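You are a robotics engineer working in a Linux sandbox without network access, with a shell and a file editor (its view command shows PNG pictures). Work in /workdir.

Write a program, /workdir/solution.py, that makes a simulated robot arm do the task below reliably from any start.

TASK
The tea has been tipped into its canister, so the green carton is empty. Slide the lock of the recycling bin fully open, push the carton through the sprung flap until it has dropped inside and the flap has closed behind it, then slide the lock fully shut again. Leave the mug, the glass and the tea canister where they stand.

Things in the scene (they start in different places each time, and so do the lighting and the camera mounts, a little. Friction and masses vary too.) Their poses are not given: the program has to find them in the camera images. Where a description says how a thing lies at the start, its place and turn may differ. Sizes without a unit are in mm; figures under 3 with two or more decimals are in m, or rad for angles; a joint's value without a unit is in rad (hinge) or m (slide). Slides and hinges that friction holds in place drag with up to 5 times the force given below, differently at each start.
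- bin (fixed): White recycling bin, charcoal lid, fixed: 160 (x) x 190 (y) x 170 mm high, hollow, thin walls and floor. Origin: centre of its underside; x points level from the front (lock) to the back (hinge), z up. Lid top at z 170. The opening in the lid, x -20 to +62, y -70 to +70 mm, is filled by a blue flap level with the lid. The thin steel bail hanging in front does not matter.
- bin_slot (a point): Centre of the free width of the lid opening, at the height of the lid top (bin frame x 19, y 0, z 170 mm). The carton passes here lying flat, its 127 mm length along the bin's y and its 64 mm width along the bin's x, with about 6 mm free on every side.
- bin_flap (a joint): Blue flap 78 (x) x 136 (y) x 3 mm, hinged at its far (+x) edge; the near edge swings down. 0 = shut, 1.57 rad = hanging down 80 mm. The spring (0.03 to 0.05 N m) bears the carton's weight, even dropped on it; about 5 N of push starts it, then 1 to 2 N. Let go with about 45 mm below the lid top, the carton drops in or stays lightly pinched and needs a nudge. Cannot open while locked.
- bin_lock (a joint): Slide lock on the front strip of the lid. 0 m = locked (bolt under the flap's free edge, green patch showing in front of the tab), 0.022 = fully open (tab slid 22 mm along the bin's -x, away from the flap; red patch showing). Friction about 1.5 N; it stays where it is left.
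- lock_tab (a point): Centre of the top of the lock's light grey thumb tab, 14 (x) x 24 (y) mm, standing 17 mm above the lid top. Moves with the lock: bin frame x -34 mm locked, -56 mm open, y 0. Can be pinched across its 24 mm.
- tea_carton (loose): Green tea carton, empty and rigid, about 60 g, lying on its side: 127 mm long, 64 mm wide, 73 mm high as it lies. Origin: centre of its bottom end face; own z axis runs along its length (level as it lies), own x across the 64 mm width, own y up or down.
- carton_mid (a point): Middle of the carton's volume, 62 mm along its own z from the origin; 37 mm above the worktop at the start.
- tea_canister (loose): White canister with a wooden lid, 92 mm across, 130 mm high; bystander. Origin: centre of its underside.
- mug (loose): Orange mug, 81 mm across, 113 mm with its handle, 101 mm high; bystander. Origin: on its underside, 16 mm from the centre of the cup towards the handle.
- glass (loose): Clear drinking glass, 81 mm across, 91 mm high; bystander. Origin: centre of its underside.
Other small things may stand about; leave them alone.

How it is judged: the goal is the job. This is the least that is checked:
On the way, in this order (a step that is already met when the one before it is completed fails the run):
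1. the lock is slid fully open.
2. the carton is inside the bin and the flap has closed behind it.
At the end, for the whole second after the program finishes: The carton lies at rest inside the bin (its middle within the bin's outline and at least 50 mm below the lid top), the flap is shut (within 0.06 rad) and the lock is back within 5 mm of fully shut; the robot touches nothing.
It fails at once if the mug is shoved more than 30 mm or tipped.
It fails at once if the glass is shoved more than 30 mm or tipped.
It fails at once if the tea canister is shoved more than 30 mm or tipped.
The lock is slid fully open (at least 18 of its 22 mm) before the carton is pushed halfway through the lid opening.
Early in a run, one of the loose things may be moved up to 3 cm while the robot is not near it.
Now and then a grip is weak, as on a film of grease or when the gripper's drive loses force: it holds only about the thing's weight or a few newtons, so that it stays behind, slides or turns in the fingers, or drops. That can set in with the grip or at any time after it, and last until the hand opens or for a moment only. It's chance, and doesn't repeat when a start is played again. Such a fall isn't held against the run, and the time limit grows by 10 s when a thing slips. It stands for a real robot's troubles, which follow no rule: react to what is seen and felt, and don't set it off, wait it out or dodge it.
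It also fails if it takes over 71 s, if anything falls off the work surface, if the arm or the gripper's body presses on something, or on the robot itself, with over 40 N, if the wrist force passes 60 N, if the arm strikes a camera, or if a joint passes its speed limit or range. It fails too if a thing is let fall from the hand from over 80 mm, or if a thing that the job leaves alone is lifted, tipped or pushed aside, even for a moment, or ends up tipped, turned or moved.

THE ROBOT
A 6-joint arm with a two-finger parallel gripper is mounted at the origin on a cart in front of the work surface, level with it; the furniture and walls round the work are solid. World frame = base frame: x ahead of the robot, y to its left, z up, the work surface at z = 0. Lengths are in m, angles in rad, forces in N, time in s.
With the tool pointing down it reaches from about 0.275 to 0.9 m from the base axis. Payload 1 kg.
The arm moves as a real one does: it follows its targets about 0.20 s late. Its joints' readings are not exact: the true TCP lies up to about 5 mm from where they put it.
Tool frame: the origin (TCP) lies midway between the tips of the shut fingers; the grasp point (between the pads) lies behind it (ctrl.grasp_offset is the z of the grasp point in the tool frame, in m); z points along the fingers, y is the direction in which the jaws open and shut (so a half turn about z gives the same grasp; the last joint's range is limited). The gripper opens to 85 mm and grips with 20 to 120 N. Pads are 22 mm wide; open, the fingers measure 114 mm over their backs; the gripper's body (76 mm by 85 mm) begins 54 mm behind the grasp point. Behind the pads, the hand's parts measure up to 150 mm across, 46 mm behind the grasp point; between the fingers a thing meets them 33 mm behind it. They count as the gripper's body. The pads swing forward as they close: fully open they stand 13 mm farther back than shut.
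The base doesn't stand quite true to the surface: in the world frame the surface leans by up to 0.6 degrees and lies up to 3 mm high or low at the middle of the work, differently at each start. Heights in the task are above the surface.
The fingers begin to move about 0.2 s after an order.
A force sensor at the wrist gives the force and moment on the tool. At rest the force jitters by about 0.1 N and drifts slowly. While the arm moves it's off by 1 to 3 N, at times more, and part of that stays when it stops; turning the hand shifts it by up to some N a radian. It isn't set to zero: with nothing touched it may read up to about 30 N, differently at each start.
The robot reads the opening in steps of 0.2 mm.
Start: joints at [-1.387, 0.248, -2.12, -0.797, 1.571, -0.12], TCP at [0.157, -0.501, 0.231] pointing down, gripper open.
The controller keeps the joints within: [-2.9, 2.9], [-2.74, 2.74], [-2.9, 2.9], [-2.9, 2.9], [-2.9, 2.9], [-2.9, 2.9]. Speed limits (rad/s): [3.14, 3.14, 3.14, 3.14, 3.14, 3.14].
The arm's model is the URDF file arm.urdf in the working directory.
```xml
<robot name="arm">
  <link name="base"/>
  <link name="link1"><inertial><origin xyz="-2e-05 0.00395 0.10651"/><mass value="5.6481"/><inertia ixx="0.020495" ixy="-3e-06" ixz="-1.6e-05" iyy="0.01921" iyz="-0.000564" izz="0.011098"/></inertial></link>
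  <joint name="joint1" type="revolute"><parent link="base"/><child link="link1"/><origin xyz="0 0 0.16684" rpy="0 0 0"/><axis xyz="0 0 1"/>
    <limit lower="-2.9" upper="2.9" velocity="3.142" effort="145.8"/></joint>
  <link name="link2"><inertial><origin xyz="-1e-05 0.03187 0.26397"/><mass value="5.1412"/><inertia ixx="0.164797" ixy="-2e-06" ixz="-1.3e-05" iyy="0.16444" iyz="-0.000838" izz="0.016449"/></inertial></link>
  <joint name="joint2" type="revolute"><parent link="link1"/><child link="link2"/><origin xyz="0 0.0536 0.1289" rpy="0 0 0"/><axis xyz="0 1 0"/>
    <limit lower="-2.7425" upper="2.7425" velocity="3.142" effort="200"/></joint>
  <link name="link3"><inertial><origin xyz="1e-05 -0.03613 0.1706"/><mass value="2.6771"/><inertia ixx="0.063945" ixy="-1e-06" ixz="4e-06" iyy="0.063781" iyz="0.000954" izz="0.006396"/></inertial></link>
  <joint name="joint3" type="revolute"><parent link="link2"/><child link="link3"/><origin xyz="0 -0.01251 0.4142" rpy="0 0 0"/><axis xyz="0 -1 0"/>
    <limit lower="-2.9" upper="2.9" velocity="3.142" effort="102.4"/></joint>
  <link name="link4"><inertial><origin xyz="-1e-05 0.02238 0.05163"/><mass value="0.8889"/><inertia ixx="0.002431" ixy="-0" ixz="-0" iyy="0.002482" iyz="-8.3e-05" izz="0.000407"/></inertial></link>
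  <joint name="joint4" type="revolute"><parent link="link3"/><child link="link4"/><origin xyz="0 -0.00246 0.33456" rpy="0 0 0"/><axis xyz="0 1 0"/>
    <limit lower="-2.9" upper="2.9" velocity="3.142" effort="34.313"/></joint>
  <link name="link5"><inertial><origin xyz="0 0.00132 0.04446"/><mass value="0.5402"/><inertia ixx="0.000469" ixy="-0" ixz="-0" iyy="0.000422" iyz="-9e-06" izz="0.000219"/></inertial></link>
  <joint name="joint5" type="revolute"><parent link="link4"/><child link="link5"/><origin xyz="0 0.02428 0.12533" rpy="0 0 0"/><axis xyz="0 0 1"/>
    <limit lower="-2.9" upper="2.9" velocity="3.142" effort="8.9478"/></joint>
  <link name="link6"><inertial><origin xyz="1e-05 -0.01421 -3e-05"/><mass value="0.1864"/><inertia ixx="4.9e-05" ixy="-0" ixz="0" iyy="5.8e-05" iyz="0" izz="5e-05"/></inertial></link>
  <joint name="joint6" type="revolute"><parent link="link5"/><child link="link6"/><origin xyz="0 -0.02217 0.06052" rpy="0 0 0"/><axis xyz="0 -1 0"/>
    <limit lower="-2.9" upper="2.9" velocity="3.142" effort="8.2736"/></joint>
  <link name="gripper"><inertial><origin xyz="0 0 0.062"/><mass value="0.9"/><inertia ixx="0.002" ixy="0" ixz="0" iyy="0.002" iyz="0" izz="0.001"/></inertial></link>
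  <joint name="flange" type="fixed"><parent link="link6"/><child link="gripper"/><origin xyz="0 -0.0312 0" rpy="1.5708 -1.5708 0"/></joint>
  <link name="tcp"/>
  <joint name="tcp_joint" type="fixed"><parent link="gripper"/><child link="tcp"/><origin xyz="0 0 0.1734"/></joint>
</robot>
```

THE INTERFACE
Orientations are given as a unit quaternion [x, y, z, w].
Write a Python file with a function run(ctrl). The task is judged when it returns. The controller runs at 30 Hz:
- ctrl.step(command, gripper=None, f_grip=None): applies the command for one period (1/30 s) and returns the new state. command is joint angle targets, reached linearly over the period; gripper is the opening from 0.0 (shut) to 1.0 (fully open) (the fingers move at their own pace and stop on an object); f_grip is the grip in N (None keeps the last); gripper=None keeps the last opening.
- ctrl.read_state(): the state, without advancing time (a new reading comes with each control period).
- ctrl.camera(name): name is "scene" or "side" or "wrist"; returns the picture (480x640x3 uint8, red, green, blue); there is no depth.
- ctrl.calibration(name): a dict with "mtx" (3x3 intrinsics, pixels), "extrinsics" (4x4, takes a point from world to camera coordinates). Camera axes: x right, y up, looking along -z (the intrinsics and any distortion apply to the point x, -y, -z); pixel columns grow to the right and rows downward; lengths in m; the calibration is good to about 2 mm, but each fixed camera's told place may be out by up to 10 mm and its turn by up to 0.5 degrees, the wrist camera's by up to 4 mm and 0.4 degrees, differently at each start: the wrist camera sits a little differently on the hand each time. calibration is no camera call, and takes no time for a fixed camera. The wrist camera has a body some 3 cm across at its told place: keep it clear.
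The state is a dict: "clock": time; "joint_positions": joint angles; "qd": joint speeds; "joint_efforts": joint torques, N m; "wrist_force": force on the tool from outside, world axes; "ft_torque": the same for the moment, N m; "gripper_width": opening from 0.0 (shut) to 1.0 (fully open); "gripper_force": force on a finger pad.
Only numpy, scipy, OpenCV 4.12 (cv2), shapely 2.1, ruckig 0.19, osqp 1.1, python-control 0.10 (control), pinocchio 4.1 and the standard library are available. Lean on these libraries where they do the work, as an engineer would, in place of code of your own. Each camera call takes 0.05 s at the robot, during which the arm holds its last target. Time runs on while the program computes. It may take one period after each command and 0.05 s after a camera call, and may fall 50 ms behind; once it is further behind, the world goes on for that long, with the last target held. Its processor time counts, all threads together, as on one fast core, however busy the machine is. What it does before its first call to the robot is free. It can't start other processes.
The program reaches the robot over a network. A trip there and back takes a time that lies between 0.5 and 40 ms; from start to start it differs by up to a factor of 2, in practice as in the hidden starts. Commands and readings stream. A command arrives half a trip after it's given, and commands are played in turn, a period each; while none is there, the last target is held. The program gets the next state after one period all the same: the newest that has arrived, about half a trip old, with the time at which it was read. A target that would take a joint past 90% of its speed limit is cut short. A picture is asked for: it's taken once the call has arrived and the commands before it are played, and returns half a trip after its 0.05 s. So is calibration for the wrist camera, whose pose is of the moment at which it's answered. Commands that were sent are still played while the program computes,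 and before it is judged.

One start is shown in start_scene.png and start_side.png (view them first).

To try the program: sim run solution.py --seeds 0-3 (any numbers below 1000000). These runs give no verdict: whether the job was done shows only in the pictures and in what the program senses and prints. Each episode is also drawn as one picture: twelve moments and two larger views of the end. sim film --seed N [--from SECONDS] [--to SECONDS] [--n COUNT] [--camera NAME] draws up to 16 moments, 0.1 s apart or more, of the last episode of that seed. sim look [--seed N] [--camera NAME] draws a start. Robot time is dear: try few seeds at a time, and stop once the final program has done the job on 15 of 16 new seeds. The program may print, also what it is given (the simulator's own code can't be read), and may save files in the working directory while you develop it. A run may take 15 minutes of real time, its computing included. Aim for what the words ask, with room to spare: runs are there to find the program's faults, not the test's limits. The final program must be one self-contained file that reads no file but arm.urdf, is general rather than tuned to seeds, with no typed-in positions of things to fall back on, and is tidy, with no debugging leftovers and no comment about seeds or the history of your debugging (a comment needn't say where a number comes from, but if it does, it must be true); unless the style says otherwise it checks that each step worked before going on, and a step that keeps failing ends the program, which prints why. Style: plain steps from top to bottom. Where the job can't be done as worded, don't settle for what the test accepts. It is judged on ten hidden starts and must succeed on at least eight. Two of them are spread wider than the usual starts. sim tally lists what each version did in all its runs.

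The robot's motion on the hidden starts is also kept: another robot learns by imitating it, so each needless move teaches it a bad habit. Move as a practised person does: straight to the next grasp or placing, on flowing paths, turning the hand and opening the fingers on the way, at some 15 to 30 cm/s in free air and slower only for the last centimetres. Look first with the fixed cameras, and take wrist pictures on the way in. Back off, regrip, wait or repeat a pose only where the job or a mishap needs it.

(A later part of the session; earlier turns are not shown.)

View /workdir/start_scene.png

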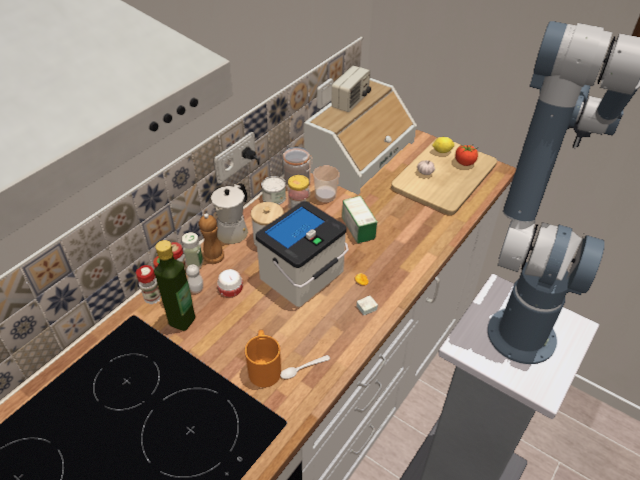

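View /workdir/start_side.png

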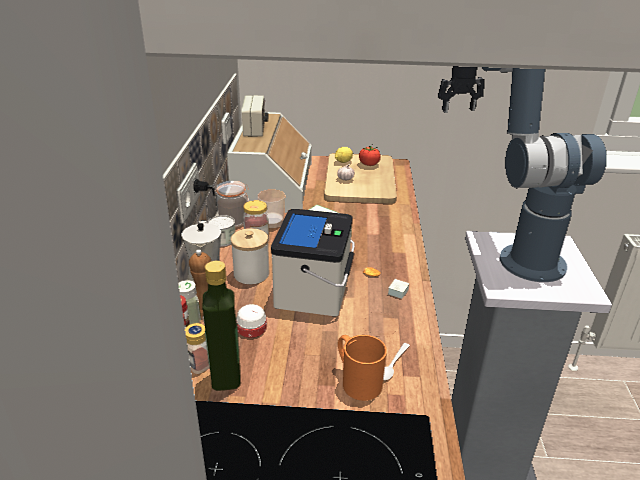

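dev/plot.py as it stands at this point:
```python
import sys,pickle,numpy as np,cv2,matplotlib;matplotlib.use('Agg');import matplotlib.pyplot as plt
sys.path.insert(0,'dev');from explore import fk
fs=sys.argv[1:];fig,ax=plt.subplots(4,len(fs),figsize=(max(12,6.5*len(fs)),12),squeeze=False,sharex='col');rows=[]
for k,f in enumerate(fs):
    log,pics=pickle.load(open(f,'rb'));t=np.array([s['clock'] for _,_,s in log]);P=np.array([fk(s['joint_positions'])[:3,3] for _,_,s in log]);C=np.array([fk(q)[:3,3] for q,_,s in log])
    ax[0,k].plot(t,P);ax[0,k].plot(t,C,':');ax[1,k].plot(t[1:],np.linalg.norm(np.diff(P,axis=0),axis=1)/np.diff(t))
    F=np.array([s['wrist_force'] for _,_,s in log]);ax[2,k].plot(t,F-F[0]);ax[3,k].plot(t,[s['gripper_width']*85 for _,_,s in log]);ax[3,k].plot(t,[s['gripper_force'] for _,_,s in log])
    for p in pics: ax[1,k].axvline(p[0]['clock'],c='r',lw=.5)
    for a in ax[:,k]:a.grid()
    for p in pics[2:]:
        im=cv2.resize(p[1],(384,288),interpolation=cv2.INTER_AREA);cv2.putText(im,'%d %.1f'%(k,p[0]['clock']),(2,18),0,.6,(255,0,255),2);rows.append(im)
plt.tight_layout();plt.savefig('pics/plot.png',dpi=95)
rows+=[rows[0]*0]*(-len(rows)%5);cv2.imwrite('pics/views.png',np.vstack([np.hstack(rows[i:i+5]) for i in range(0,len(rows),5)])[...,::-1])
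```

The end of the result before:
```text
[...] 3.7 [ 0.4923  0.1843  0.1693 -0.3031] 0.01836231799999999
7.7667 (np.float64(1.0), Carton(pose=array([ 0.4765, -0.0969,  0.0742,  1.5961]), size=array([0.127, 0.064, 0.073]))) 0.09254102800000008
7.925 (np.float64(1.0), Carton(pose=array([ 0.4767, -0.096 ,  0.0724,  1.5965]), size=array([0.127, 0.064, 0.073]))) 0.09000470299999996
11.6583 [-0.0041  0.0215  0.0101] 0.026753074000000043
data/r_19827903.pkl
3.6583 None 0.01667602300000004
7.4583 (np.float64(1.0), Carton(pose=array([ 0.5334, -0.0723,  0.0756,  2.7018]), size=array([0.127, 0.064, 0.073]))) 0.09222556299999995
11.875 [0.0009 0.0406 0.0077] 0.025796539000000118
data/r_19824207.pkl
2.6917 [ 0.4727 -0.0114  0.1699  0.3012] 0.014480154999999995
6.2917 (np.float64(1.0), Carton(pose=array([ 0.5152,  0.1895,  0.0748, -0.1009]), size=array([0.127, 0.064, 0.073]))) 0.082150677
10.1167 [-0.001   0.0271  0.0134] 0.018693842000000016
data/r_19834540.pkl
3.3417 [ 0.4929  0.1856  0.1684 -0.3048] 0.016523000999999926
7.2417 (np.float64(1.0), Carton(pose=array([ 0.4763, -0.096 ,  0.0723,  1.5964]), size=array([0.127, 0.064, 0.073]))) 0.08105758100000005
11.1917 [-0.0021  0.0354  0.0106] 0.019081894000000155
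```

```bash
cd /workdir; cat solution.py dev/rec.py > dev/try.py; sim run dev/try.py --seeds 0,1,21,22,43,61
```

```text
seed 0: ran (18.72 s, 0.05 s of it while the program computed)
  peaks (forces smoothed over 0.04 s; joint_speed as a share of its limit): {'wrist_N': 23.01, 'joint_speed': 0.45}
  printed:
     0.05 measure_camera_shift (([ 0.0034, -0.0012,  0.0004]), np.float32(0.7801381))
     0.16 find_bin_and_carton (([0.5383, 0.2971, 0.17  , 0.0001]), Carton(pose=([ 0.51 , -0.045,  0.073,  2.618]), size=([0.127, 0.064, 0.073])))
     3.74 measure_bin [ 0.5533  0.2943  0.1747 -0.0124]
     6.06 measure_tab -0.056999999999999995
     7.71 measure_carton ((1.0), Carton(pose=([ 0.5342, -0.0725,  0.0774,  2.7009]), size=([0.127, 0.064, 0.073])))
     7.71 plan_grasp [ 0.5342 -0.0725  0.0525 -0.4407]
          hold fit [0.0005 0.0205 0.0084] 1.0 expected [0.     0.0249 0.    ]
    11.99 measure_hold [0.0005 0.0205 0.0084]
          hold fit [0.0005 0.0206 0.0081] 1.0 expected [0.0005 0.0205 0.0084]
    13.52 measure_hold [0.0005 0.0206 0.0081]
    13.78 post True
    14.47 flap_is_shut True
    17.08 measure_tab -0.034499999999999975
    Done: the carton is in the bin, and the bin is locked.
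    data/r_20281751.pkl
seed 1: ran (16.95 s, 0.12 s of it while the program computed)
  peaks (forces smoothed over 0.04 s; joint_speed as a share of its limit): {'wrist_N': 25.46, 'joint_speed': 0.3}
  printed:
     0.10 measure_camera_shift (([0.0026, 0.0028, 0.    ]), np.float32(0.77654934))
     0.23 find_bin_and_carton (([0.4725, 0.0037, 0.17  , 0.3132]), Carton(pose=([0.49 , 0.215, 0.073, 0.   ]), size=([0.127, 0.064, 0.073])))
     2.74 measure_bin [ 0.4729 -0.0118  0.1711  0.3014]
     5.06 measure_tab -0.056499999999999995
     6.38 measure_carton ((1.0), Carton(pose=([ 0.5157,  0.1897,  0.0763, -0.1011]), size=([0.127, 0.064, 0.073])))
     6.38 plan_grasp [ 0.5157  0.1897  0.0514 -0.1011]
          hold fit [0.     0.0203 0.0174] 1.0 expected [0.     0.0249 0.    ]
    10.10 measure_hold [0.     0.0203 0.0174]
          hold fit [0.0001 0.0204 0.0153] 1.0 expected [0.     0.0203 0.0174]
    11.68 measure_hold [0.0001 0.0204 0.0153]
    11.95 post True
    12.67 flap_is_shut True
    15.35 measure_tab -0.034499999999999975
    Done: the carton is in the bin, and the bin is locked.
    data/r_20279721.pkl
seed 21: ran (18.02 s, 0.16 s of it while the program computed)
  peaks (forces smoothed over 0.04 s; joint_speed as a share of its limit): {'wrist_N': 30.22, 'joint_speed': 0.41}
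  printed:
     0.06 measure_camera_shift (([-0.0002,  0.    ,  0.0004]), np.float32(0.883029))
     0.17 find_bin_and_carton (([0.4834, 0.0882, 0.17  , 0.184 ]), Carton(pose=([0.635 , 0.015 , 0.073 , 2.2689]), size=([0.127, 0.064, 0.073])))
     2.98 measure_bin [0.4781 0.0901 0.1722 0.1676]
     5.03 measure_tab -0.055999999999999994
     6.28 measure_carton ((1.0), Carton(pose=([ 0.6417, -0.0604,  0.0781,  0.8524]), size=([0.127, 0.064, 0.073])))
     6.28 plan_grasp [ 0.6417 -0.0604  0.0532 -2.2892]
     7.81 measure_carton ((0.825), Carton(pose=([ 0.6399, -0.0614,  0.0781,  0.8373]), size=([0.127, 0.064, 0.073])))
     7.81 plan_grasp [ 0.6399 -0.0614  0.0532 -2.3043]
          hold fit [-0.0006  0.018  -0.0376] 0.99 expected [0.     0.0249 0.    ]
    11.22 measure_hold [-0.0006  0.018  -0.0376]
          hold fit [-0.0008  0.021  -0.0344] 1.0 expected [-0.0006  0.018  -0.0376]
    12.78 measure_hold [-0.0008  0.021  -0.0344]
    13.04 post True
    13.77 flap_is_shut True
    16.42 measure_tab -0.034499999999999975
    Done: the carton is in the bin, and the bin is locked.
    data/r_20284845.pkl
seed 22: ran (17.36 s, 0.18 s of it while the program computed)
  peaks (forces smoothed over 0.04 s; joint_speed as a share of its limit): {'wrist_N': 22.42, 'joint_speed': 0.55}
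  printed:
     0.11 measure_camera_shift (([ 0.0026, -0.0004, -0.0018]), np.float32(0.89311963))
     0.24 find_bin_and_carton (([ 0.4748, -0.1457,  0.17  ,  0.1312]), Carton(pose=([0.43  , 0.025 , 0.073 , 0.5236]), size=([0.127, 0.064, 0.073])))
     2.33 measure_bin [ 0.4962 -0.1666  0.1693  0.1285]
     4.82 measure_tab -0.056499999999999995
     6.53 measure_carton ((1.0), Carton(pose=([0.4694, 0.0029, 0.0753, 0.5121]), size=([0.127, 0.064, 0.073])))
     6.58 plan_grasp [0.4916 0.0154 0.0504 0.5121]
          hold fit [-0.0264  0.0173 -0.0856] 1.0 expected [-0.0254  0.0249  0.    ]
    10.40 measure_hold [-0.0264  0.0173 -0.0856]
          hold fit [-0.0258  0.0199 -0.0443] 0.91 expected [-0.0264  0.0173 -0.0856]
    12.03 measure_hold [-0.0258  0.0199 -0.0443]
    12.29 post True
    13.01 flap_is_shut True
    15.76 measure_tab -0.032999999999999974
    Done: the carton is in the bin, and the bin is locked.
    data/r_20285544.pkl
seed 43: ran (17.44 s, 0.17 s of it while the program computed)
  peaks (forces smoothed over 0.04 s; joint_speed as a share of its limit): {'wrist_N': 30.02, 'joint_speed': 0.58}
  printed:
     0.11 measure_camera_shift (([-0.0016,  0.0002, -0.0002]), np.float32(0.79737884))
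     0.23 find_bin_and_carton (([0.5592, 0.089 , 0.17  , 0.2391]), Carton(pose=([ 0.495, -0.1  ,  0.073,  0.   ]), size=([0.127, 0.064, 0.073])))
     3.15 measure_bin [0.5621 0.0776 0.1726 0.2164]
     5.40 measure_tab -0.057499999999999996
     6.80 measure_carton ((1.0), Carton(pose=([ 0.4971, -0.0937,  0.0779,  0.0024]), size=([0.127, 0.064, 0.073])))
     6.80 plan_grasp [ 0.4717 -0.0967  0.0531  0.0024]
          hold fit [ 0.0249  0.0195 -0.003 ] 0.78 expected [0.0254 0.0249 0.    ]
    10.72 measure_hold [ 0.0249  0.0195 -0.003 ]
          hold fit [ 0.0248  0.0199 -0.009 ] 0.82 expected [ 0.0249  0.0195 -0.003 ]
    12.28 measure_hold [ 0.0248  0.0199 -0.009 ]
    12.54 post True
    13.22 flap_is_shut True
    15.84 measure_tab -0.035499999999999976
    Done: the carton is in the bin, and the bin is locked.
    data/r_20314998.pkl
seed 61: ran (17.27 s, 0.07 s of it while the program computed)
  peaks (forces smoothed over 0.04 s; joint_speed as a share of its limit): {'wrist_N': 29.72, 'joint_speed': 0.54}
  printed:
     0.06 measure_camera_shift (([ 0.0032,  0.002 , -0.0018]), np.float32(0.7991924))
     0.17 find_bin_and_carton (([0.498 , 0.0125, 0.17  , 0.1389]), Carton(pose=([0.655 , 0.175 , 0.073 , 0.3491]), size=([0.127, 0.064, 0.073])))
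     2.76 measure_bin [0.505  0.0107 0.167  0.1306]
     4.91 measure_tab -0.055999999999999994
     6.57 measure_carton ((1.0), Carton(pose=([0.6391, 0.181 , 0.0693, 0.3271]), size=([0.127, 0.064, 0.073])))
     6.57 plan_grasp [0.6391 0.181  0.0444 0.3271]
          hold fit [ 0.0004  0.0219 -0.0556] 0.76 expected [0.     0.0249 0.    ]
    10.42 measure_hold [ 0.0004  0.0219 -0.0556]
          hold fit [ 0.0022  0.0227 -0.0253] 0.99 expected [ 0.0004  0.0219 -0.0556]
    12.03 measure_hold [ 0.0022  0.0227 -0.0253]
    12.30 post True
    13.03 flap_is_shut True
    15.68 measure_tab -0.033499999999999974
    Done: the carton is in the bin, and the bin is locked.
    data/r_20307013.pkl
seed 0 drawn, picture: /workdir/pics/film_19_0.png
seed 1 drawn, picture: /workdir/pics/film_19_1.png
seed 21 drawn, picture: /workdir/pics/film_19_21.png
seed 22 drawn, picture: /workdir/pics/film_19_22.png
seed 43 drawn, picture: /workdir/pics/film_19_43.png
seed 61 drawn, picture: /workdir/pics/film_19_61.png
6 run
```

```bash
cd /workdir; python3 dev/plot.py data/r_20284845.pkl data/r_20285544.pkl data/r_20307013.pkl
```

View /workdir/pics/plot.png

View /workdir/pics/views.png

View /workdir/pics/film_19_22.png

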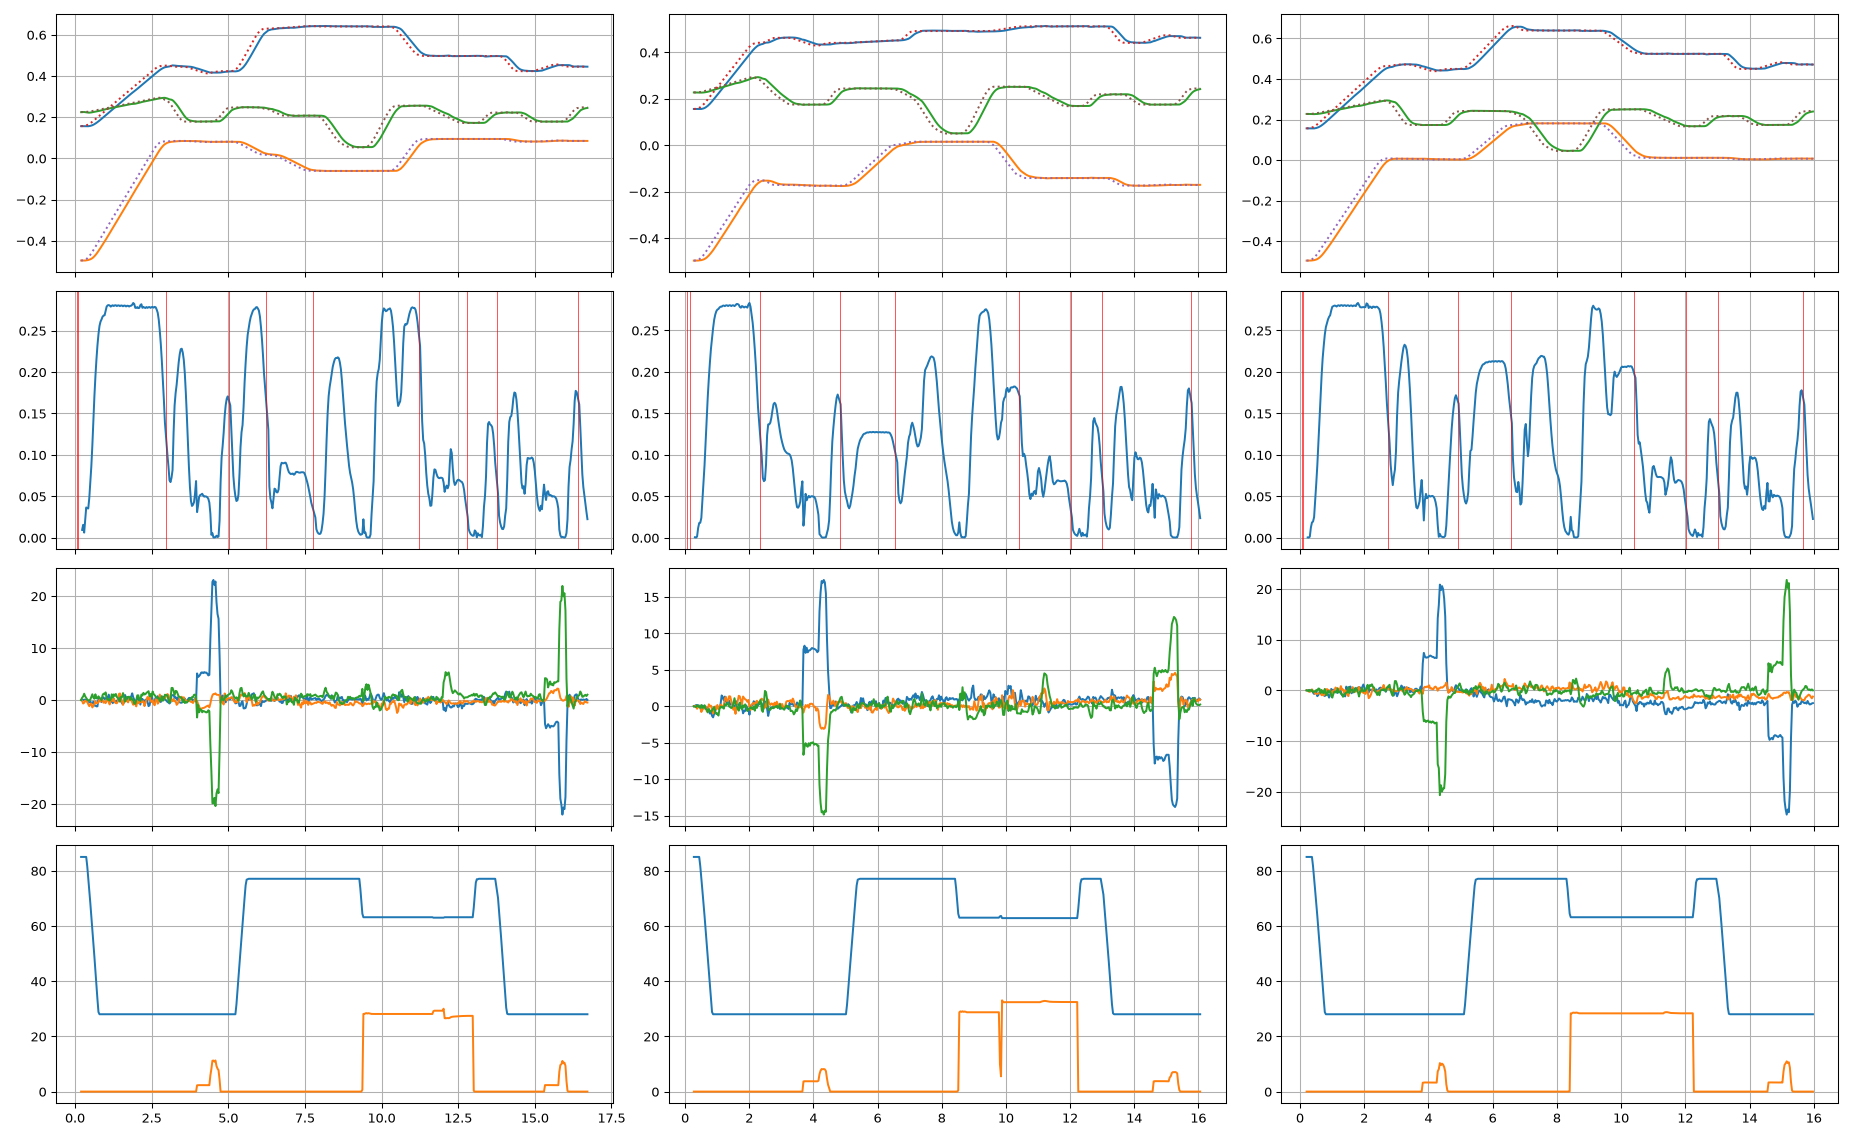

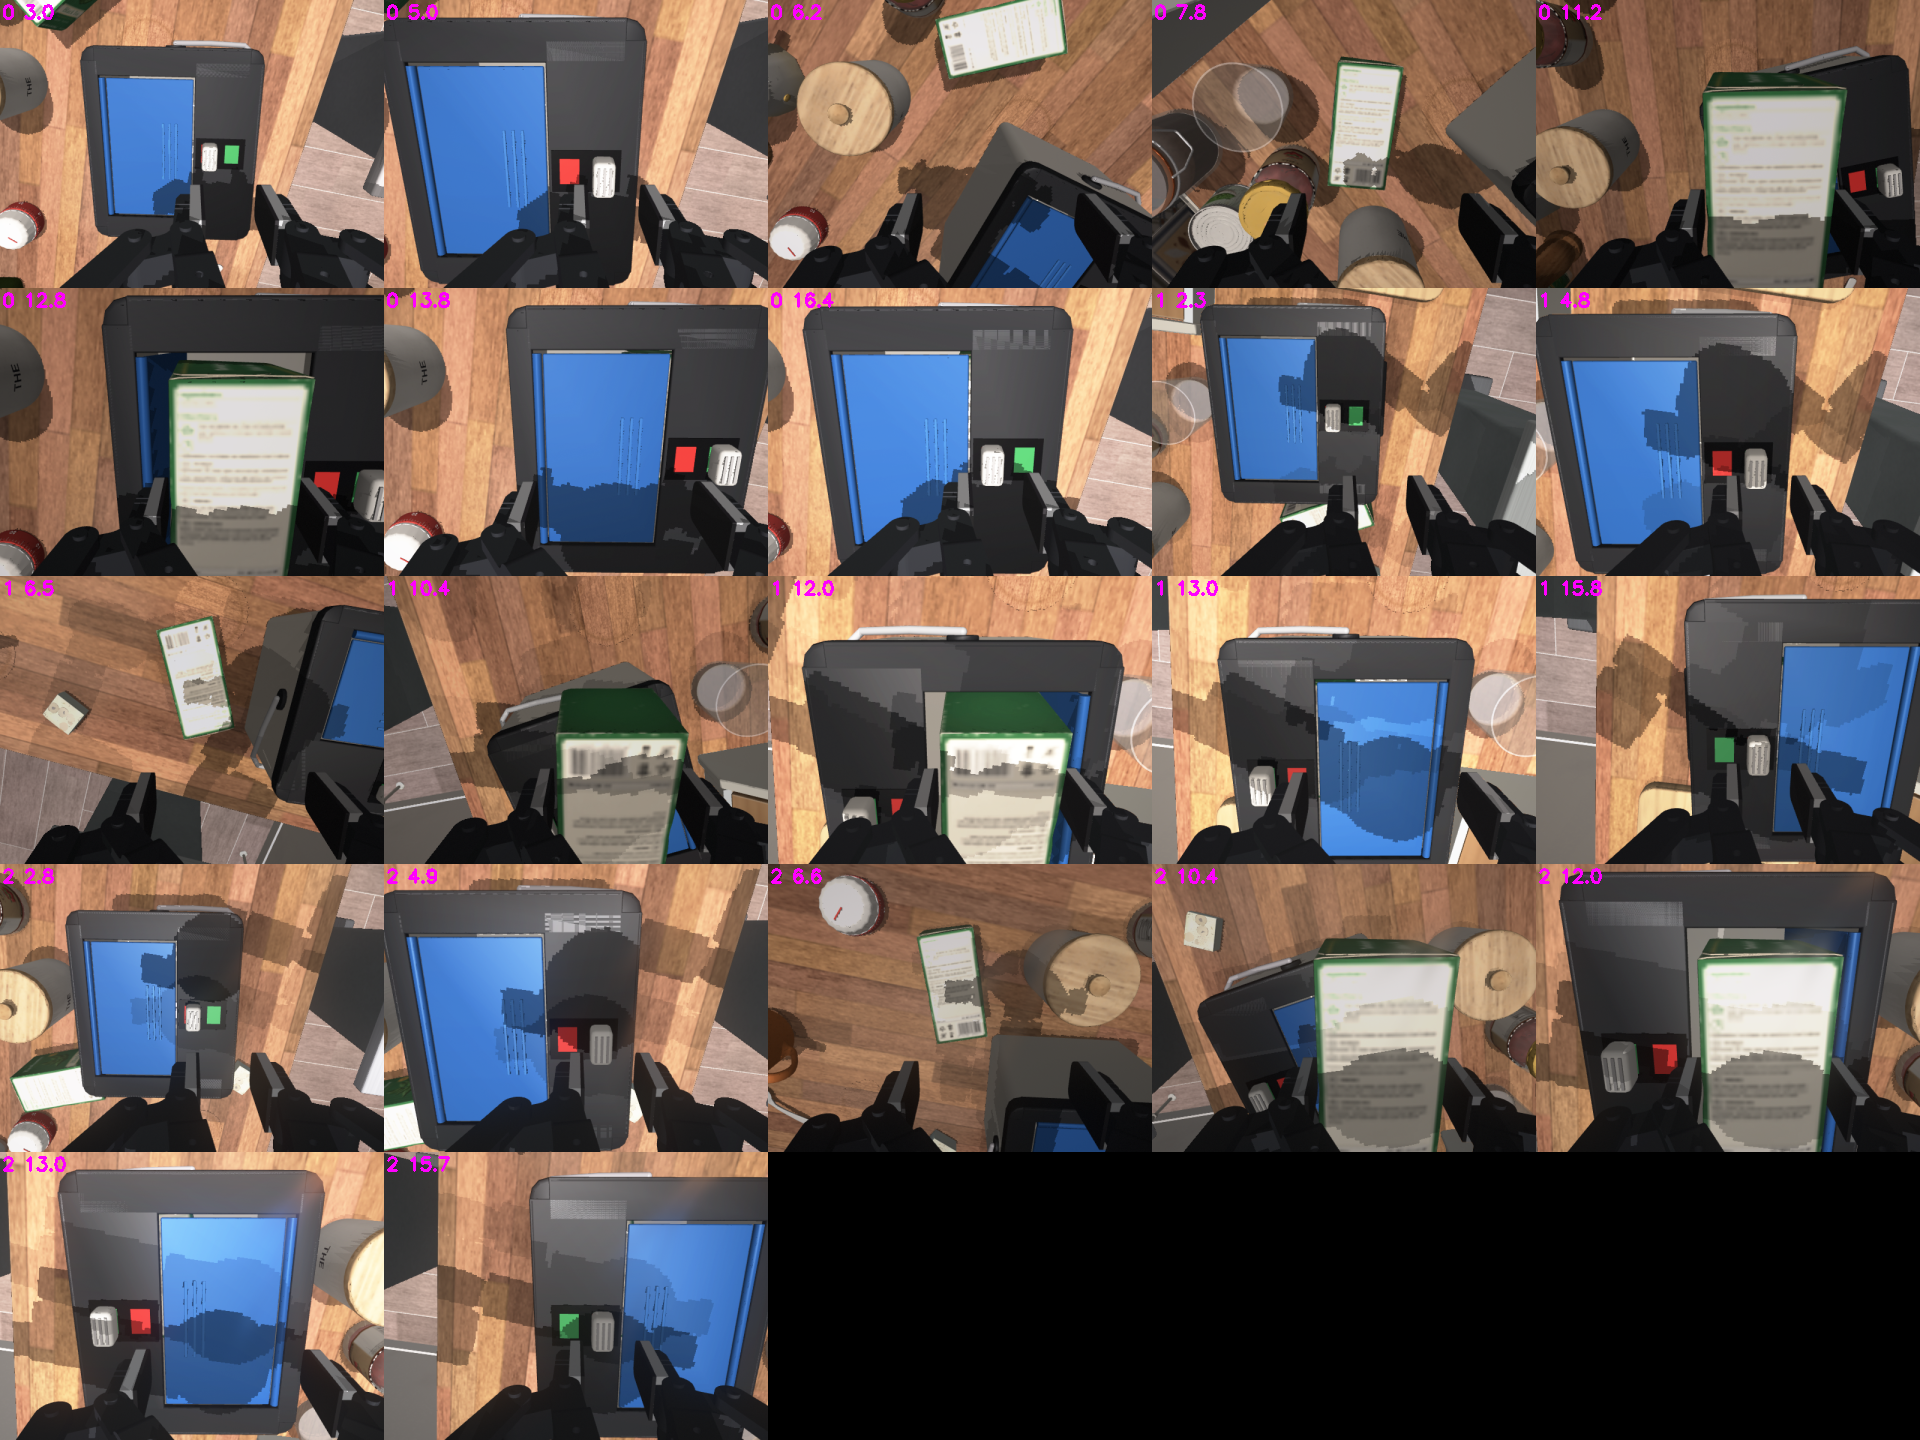

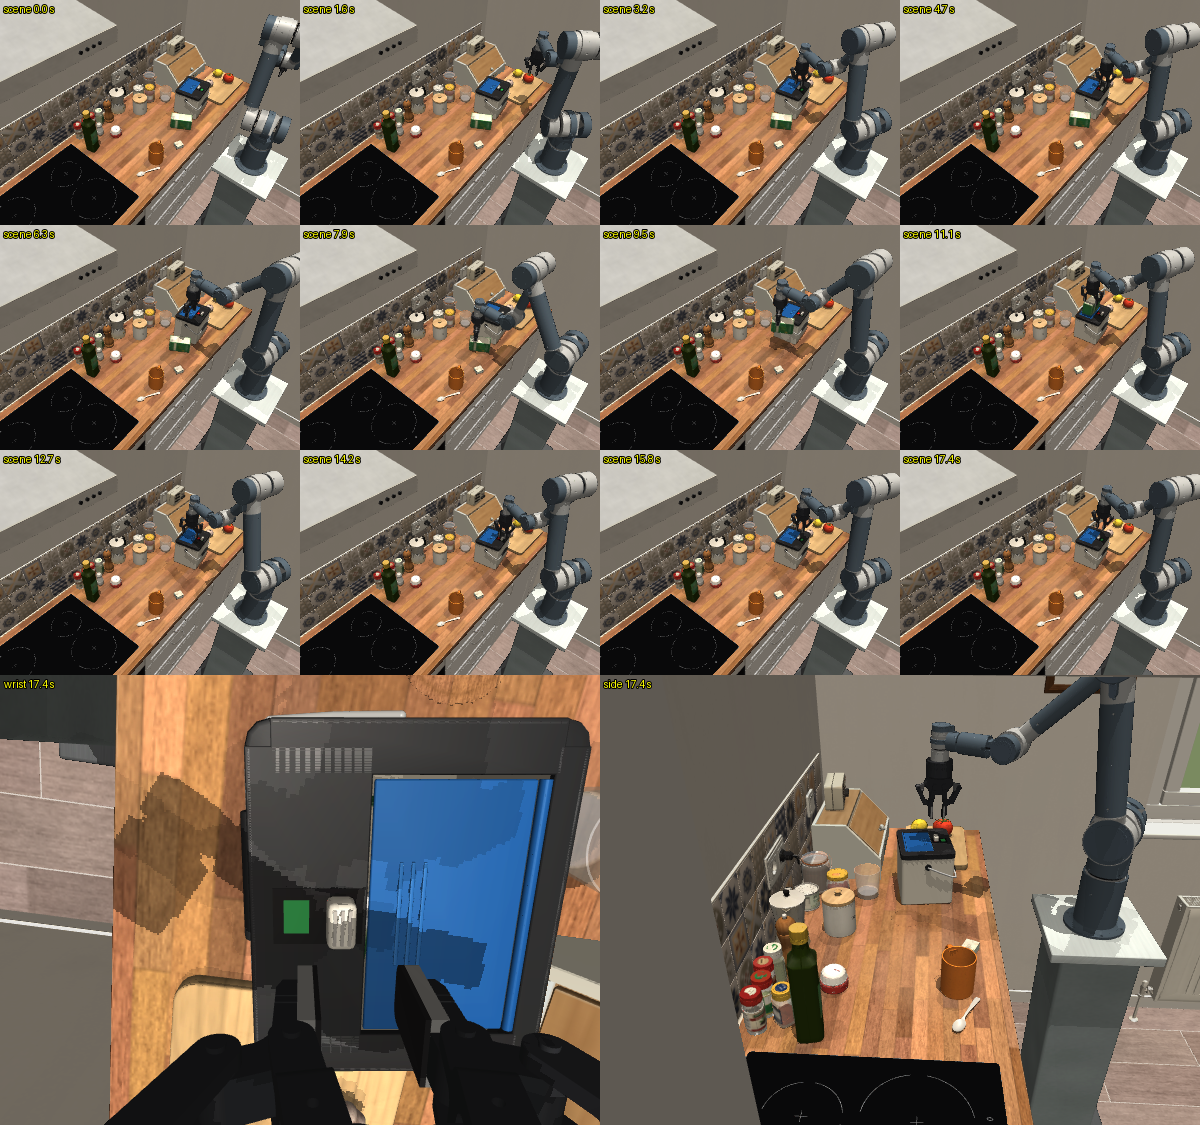

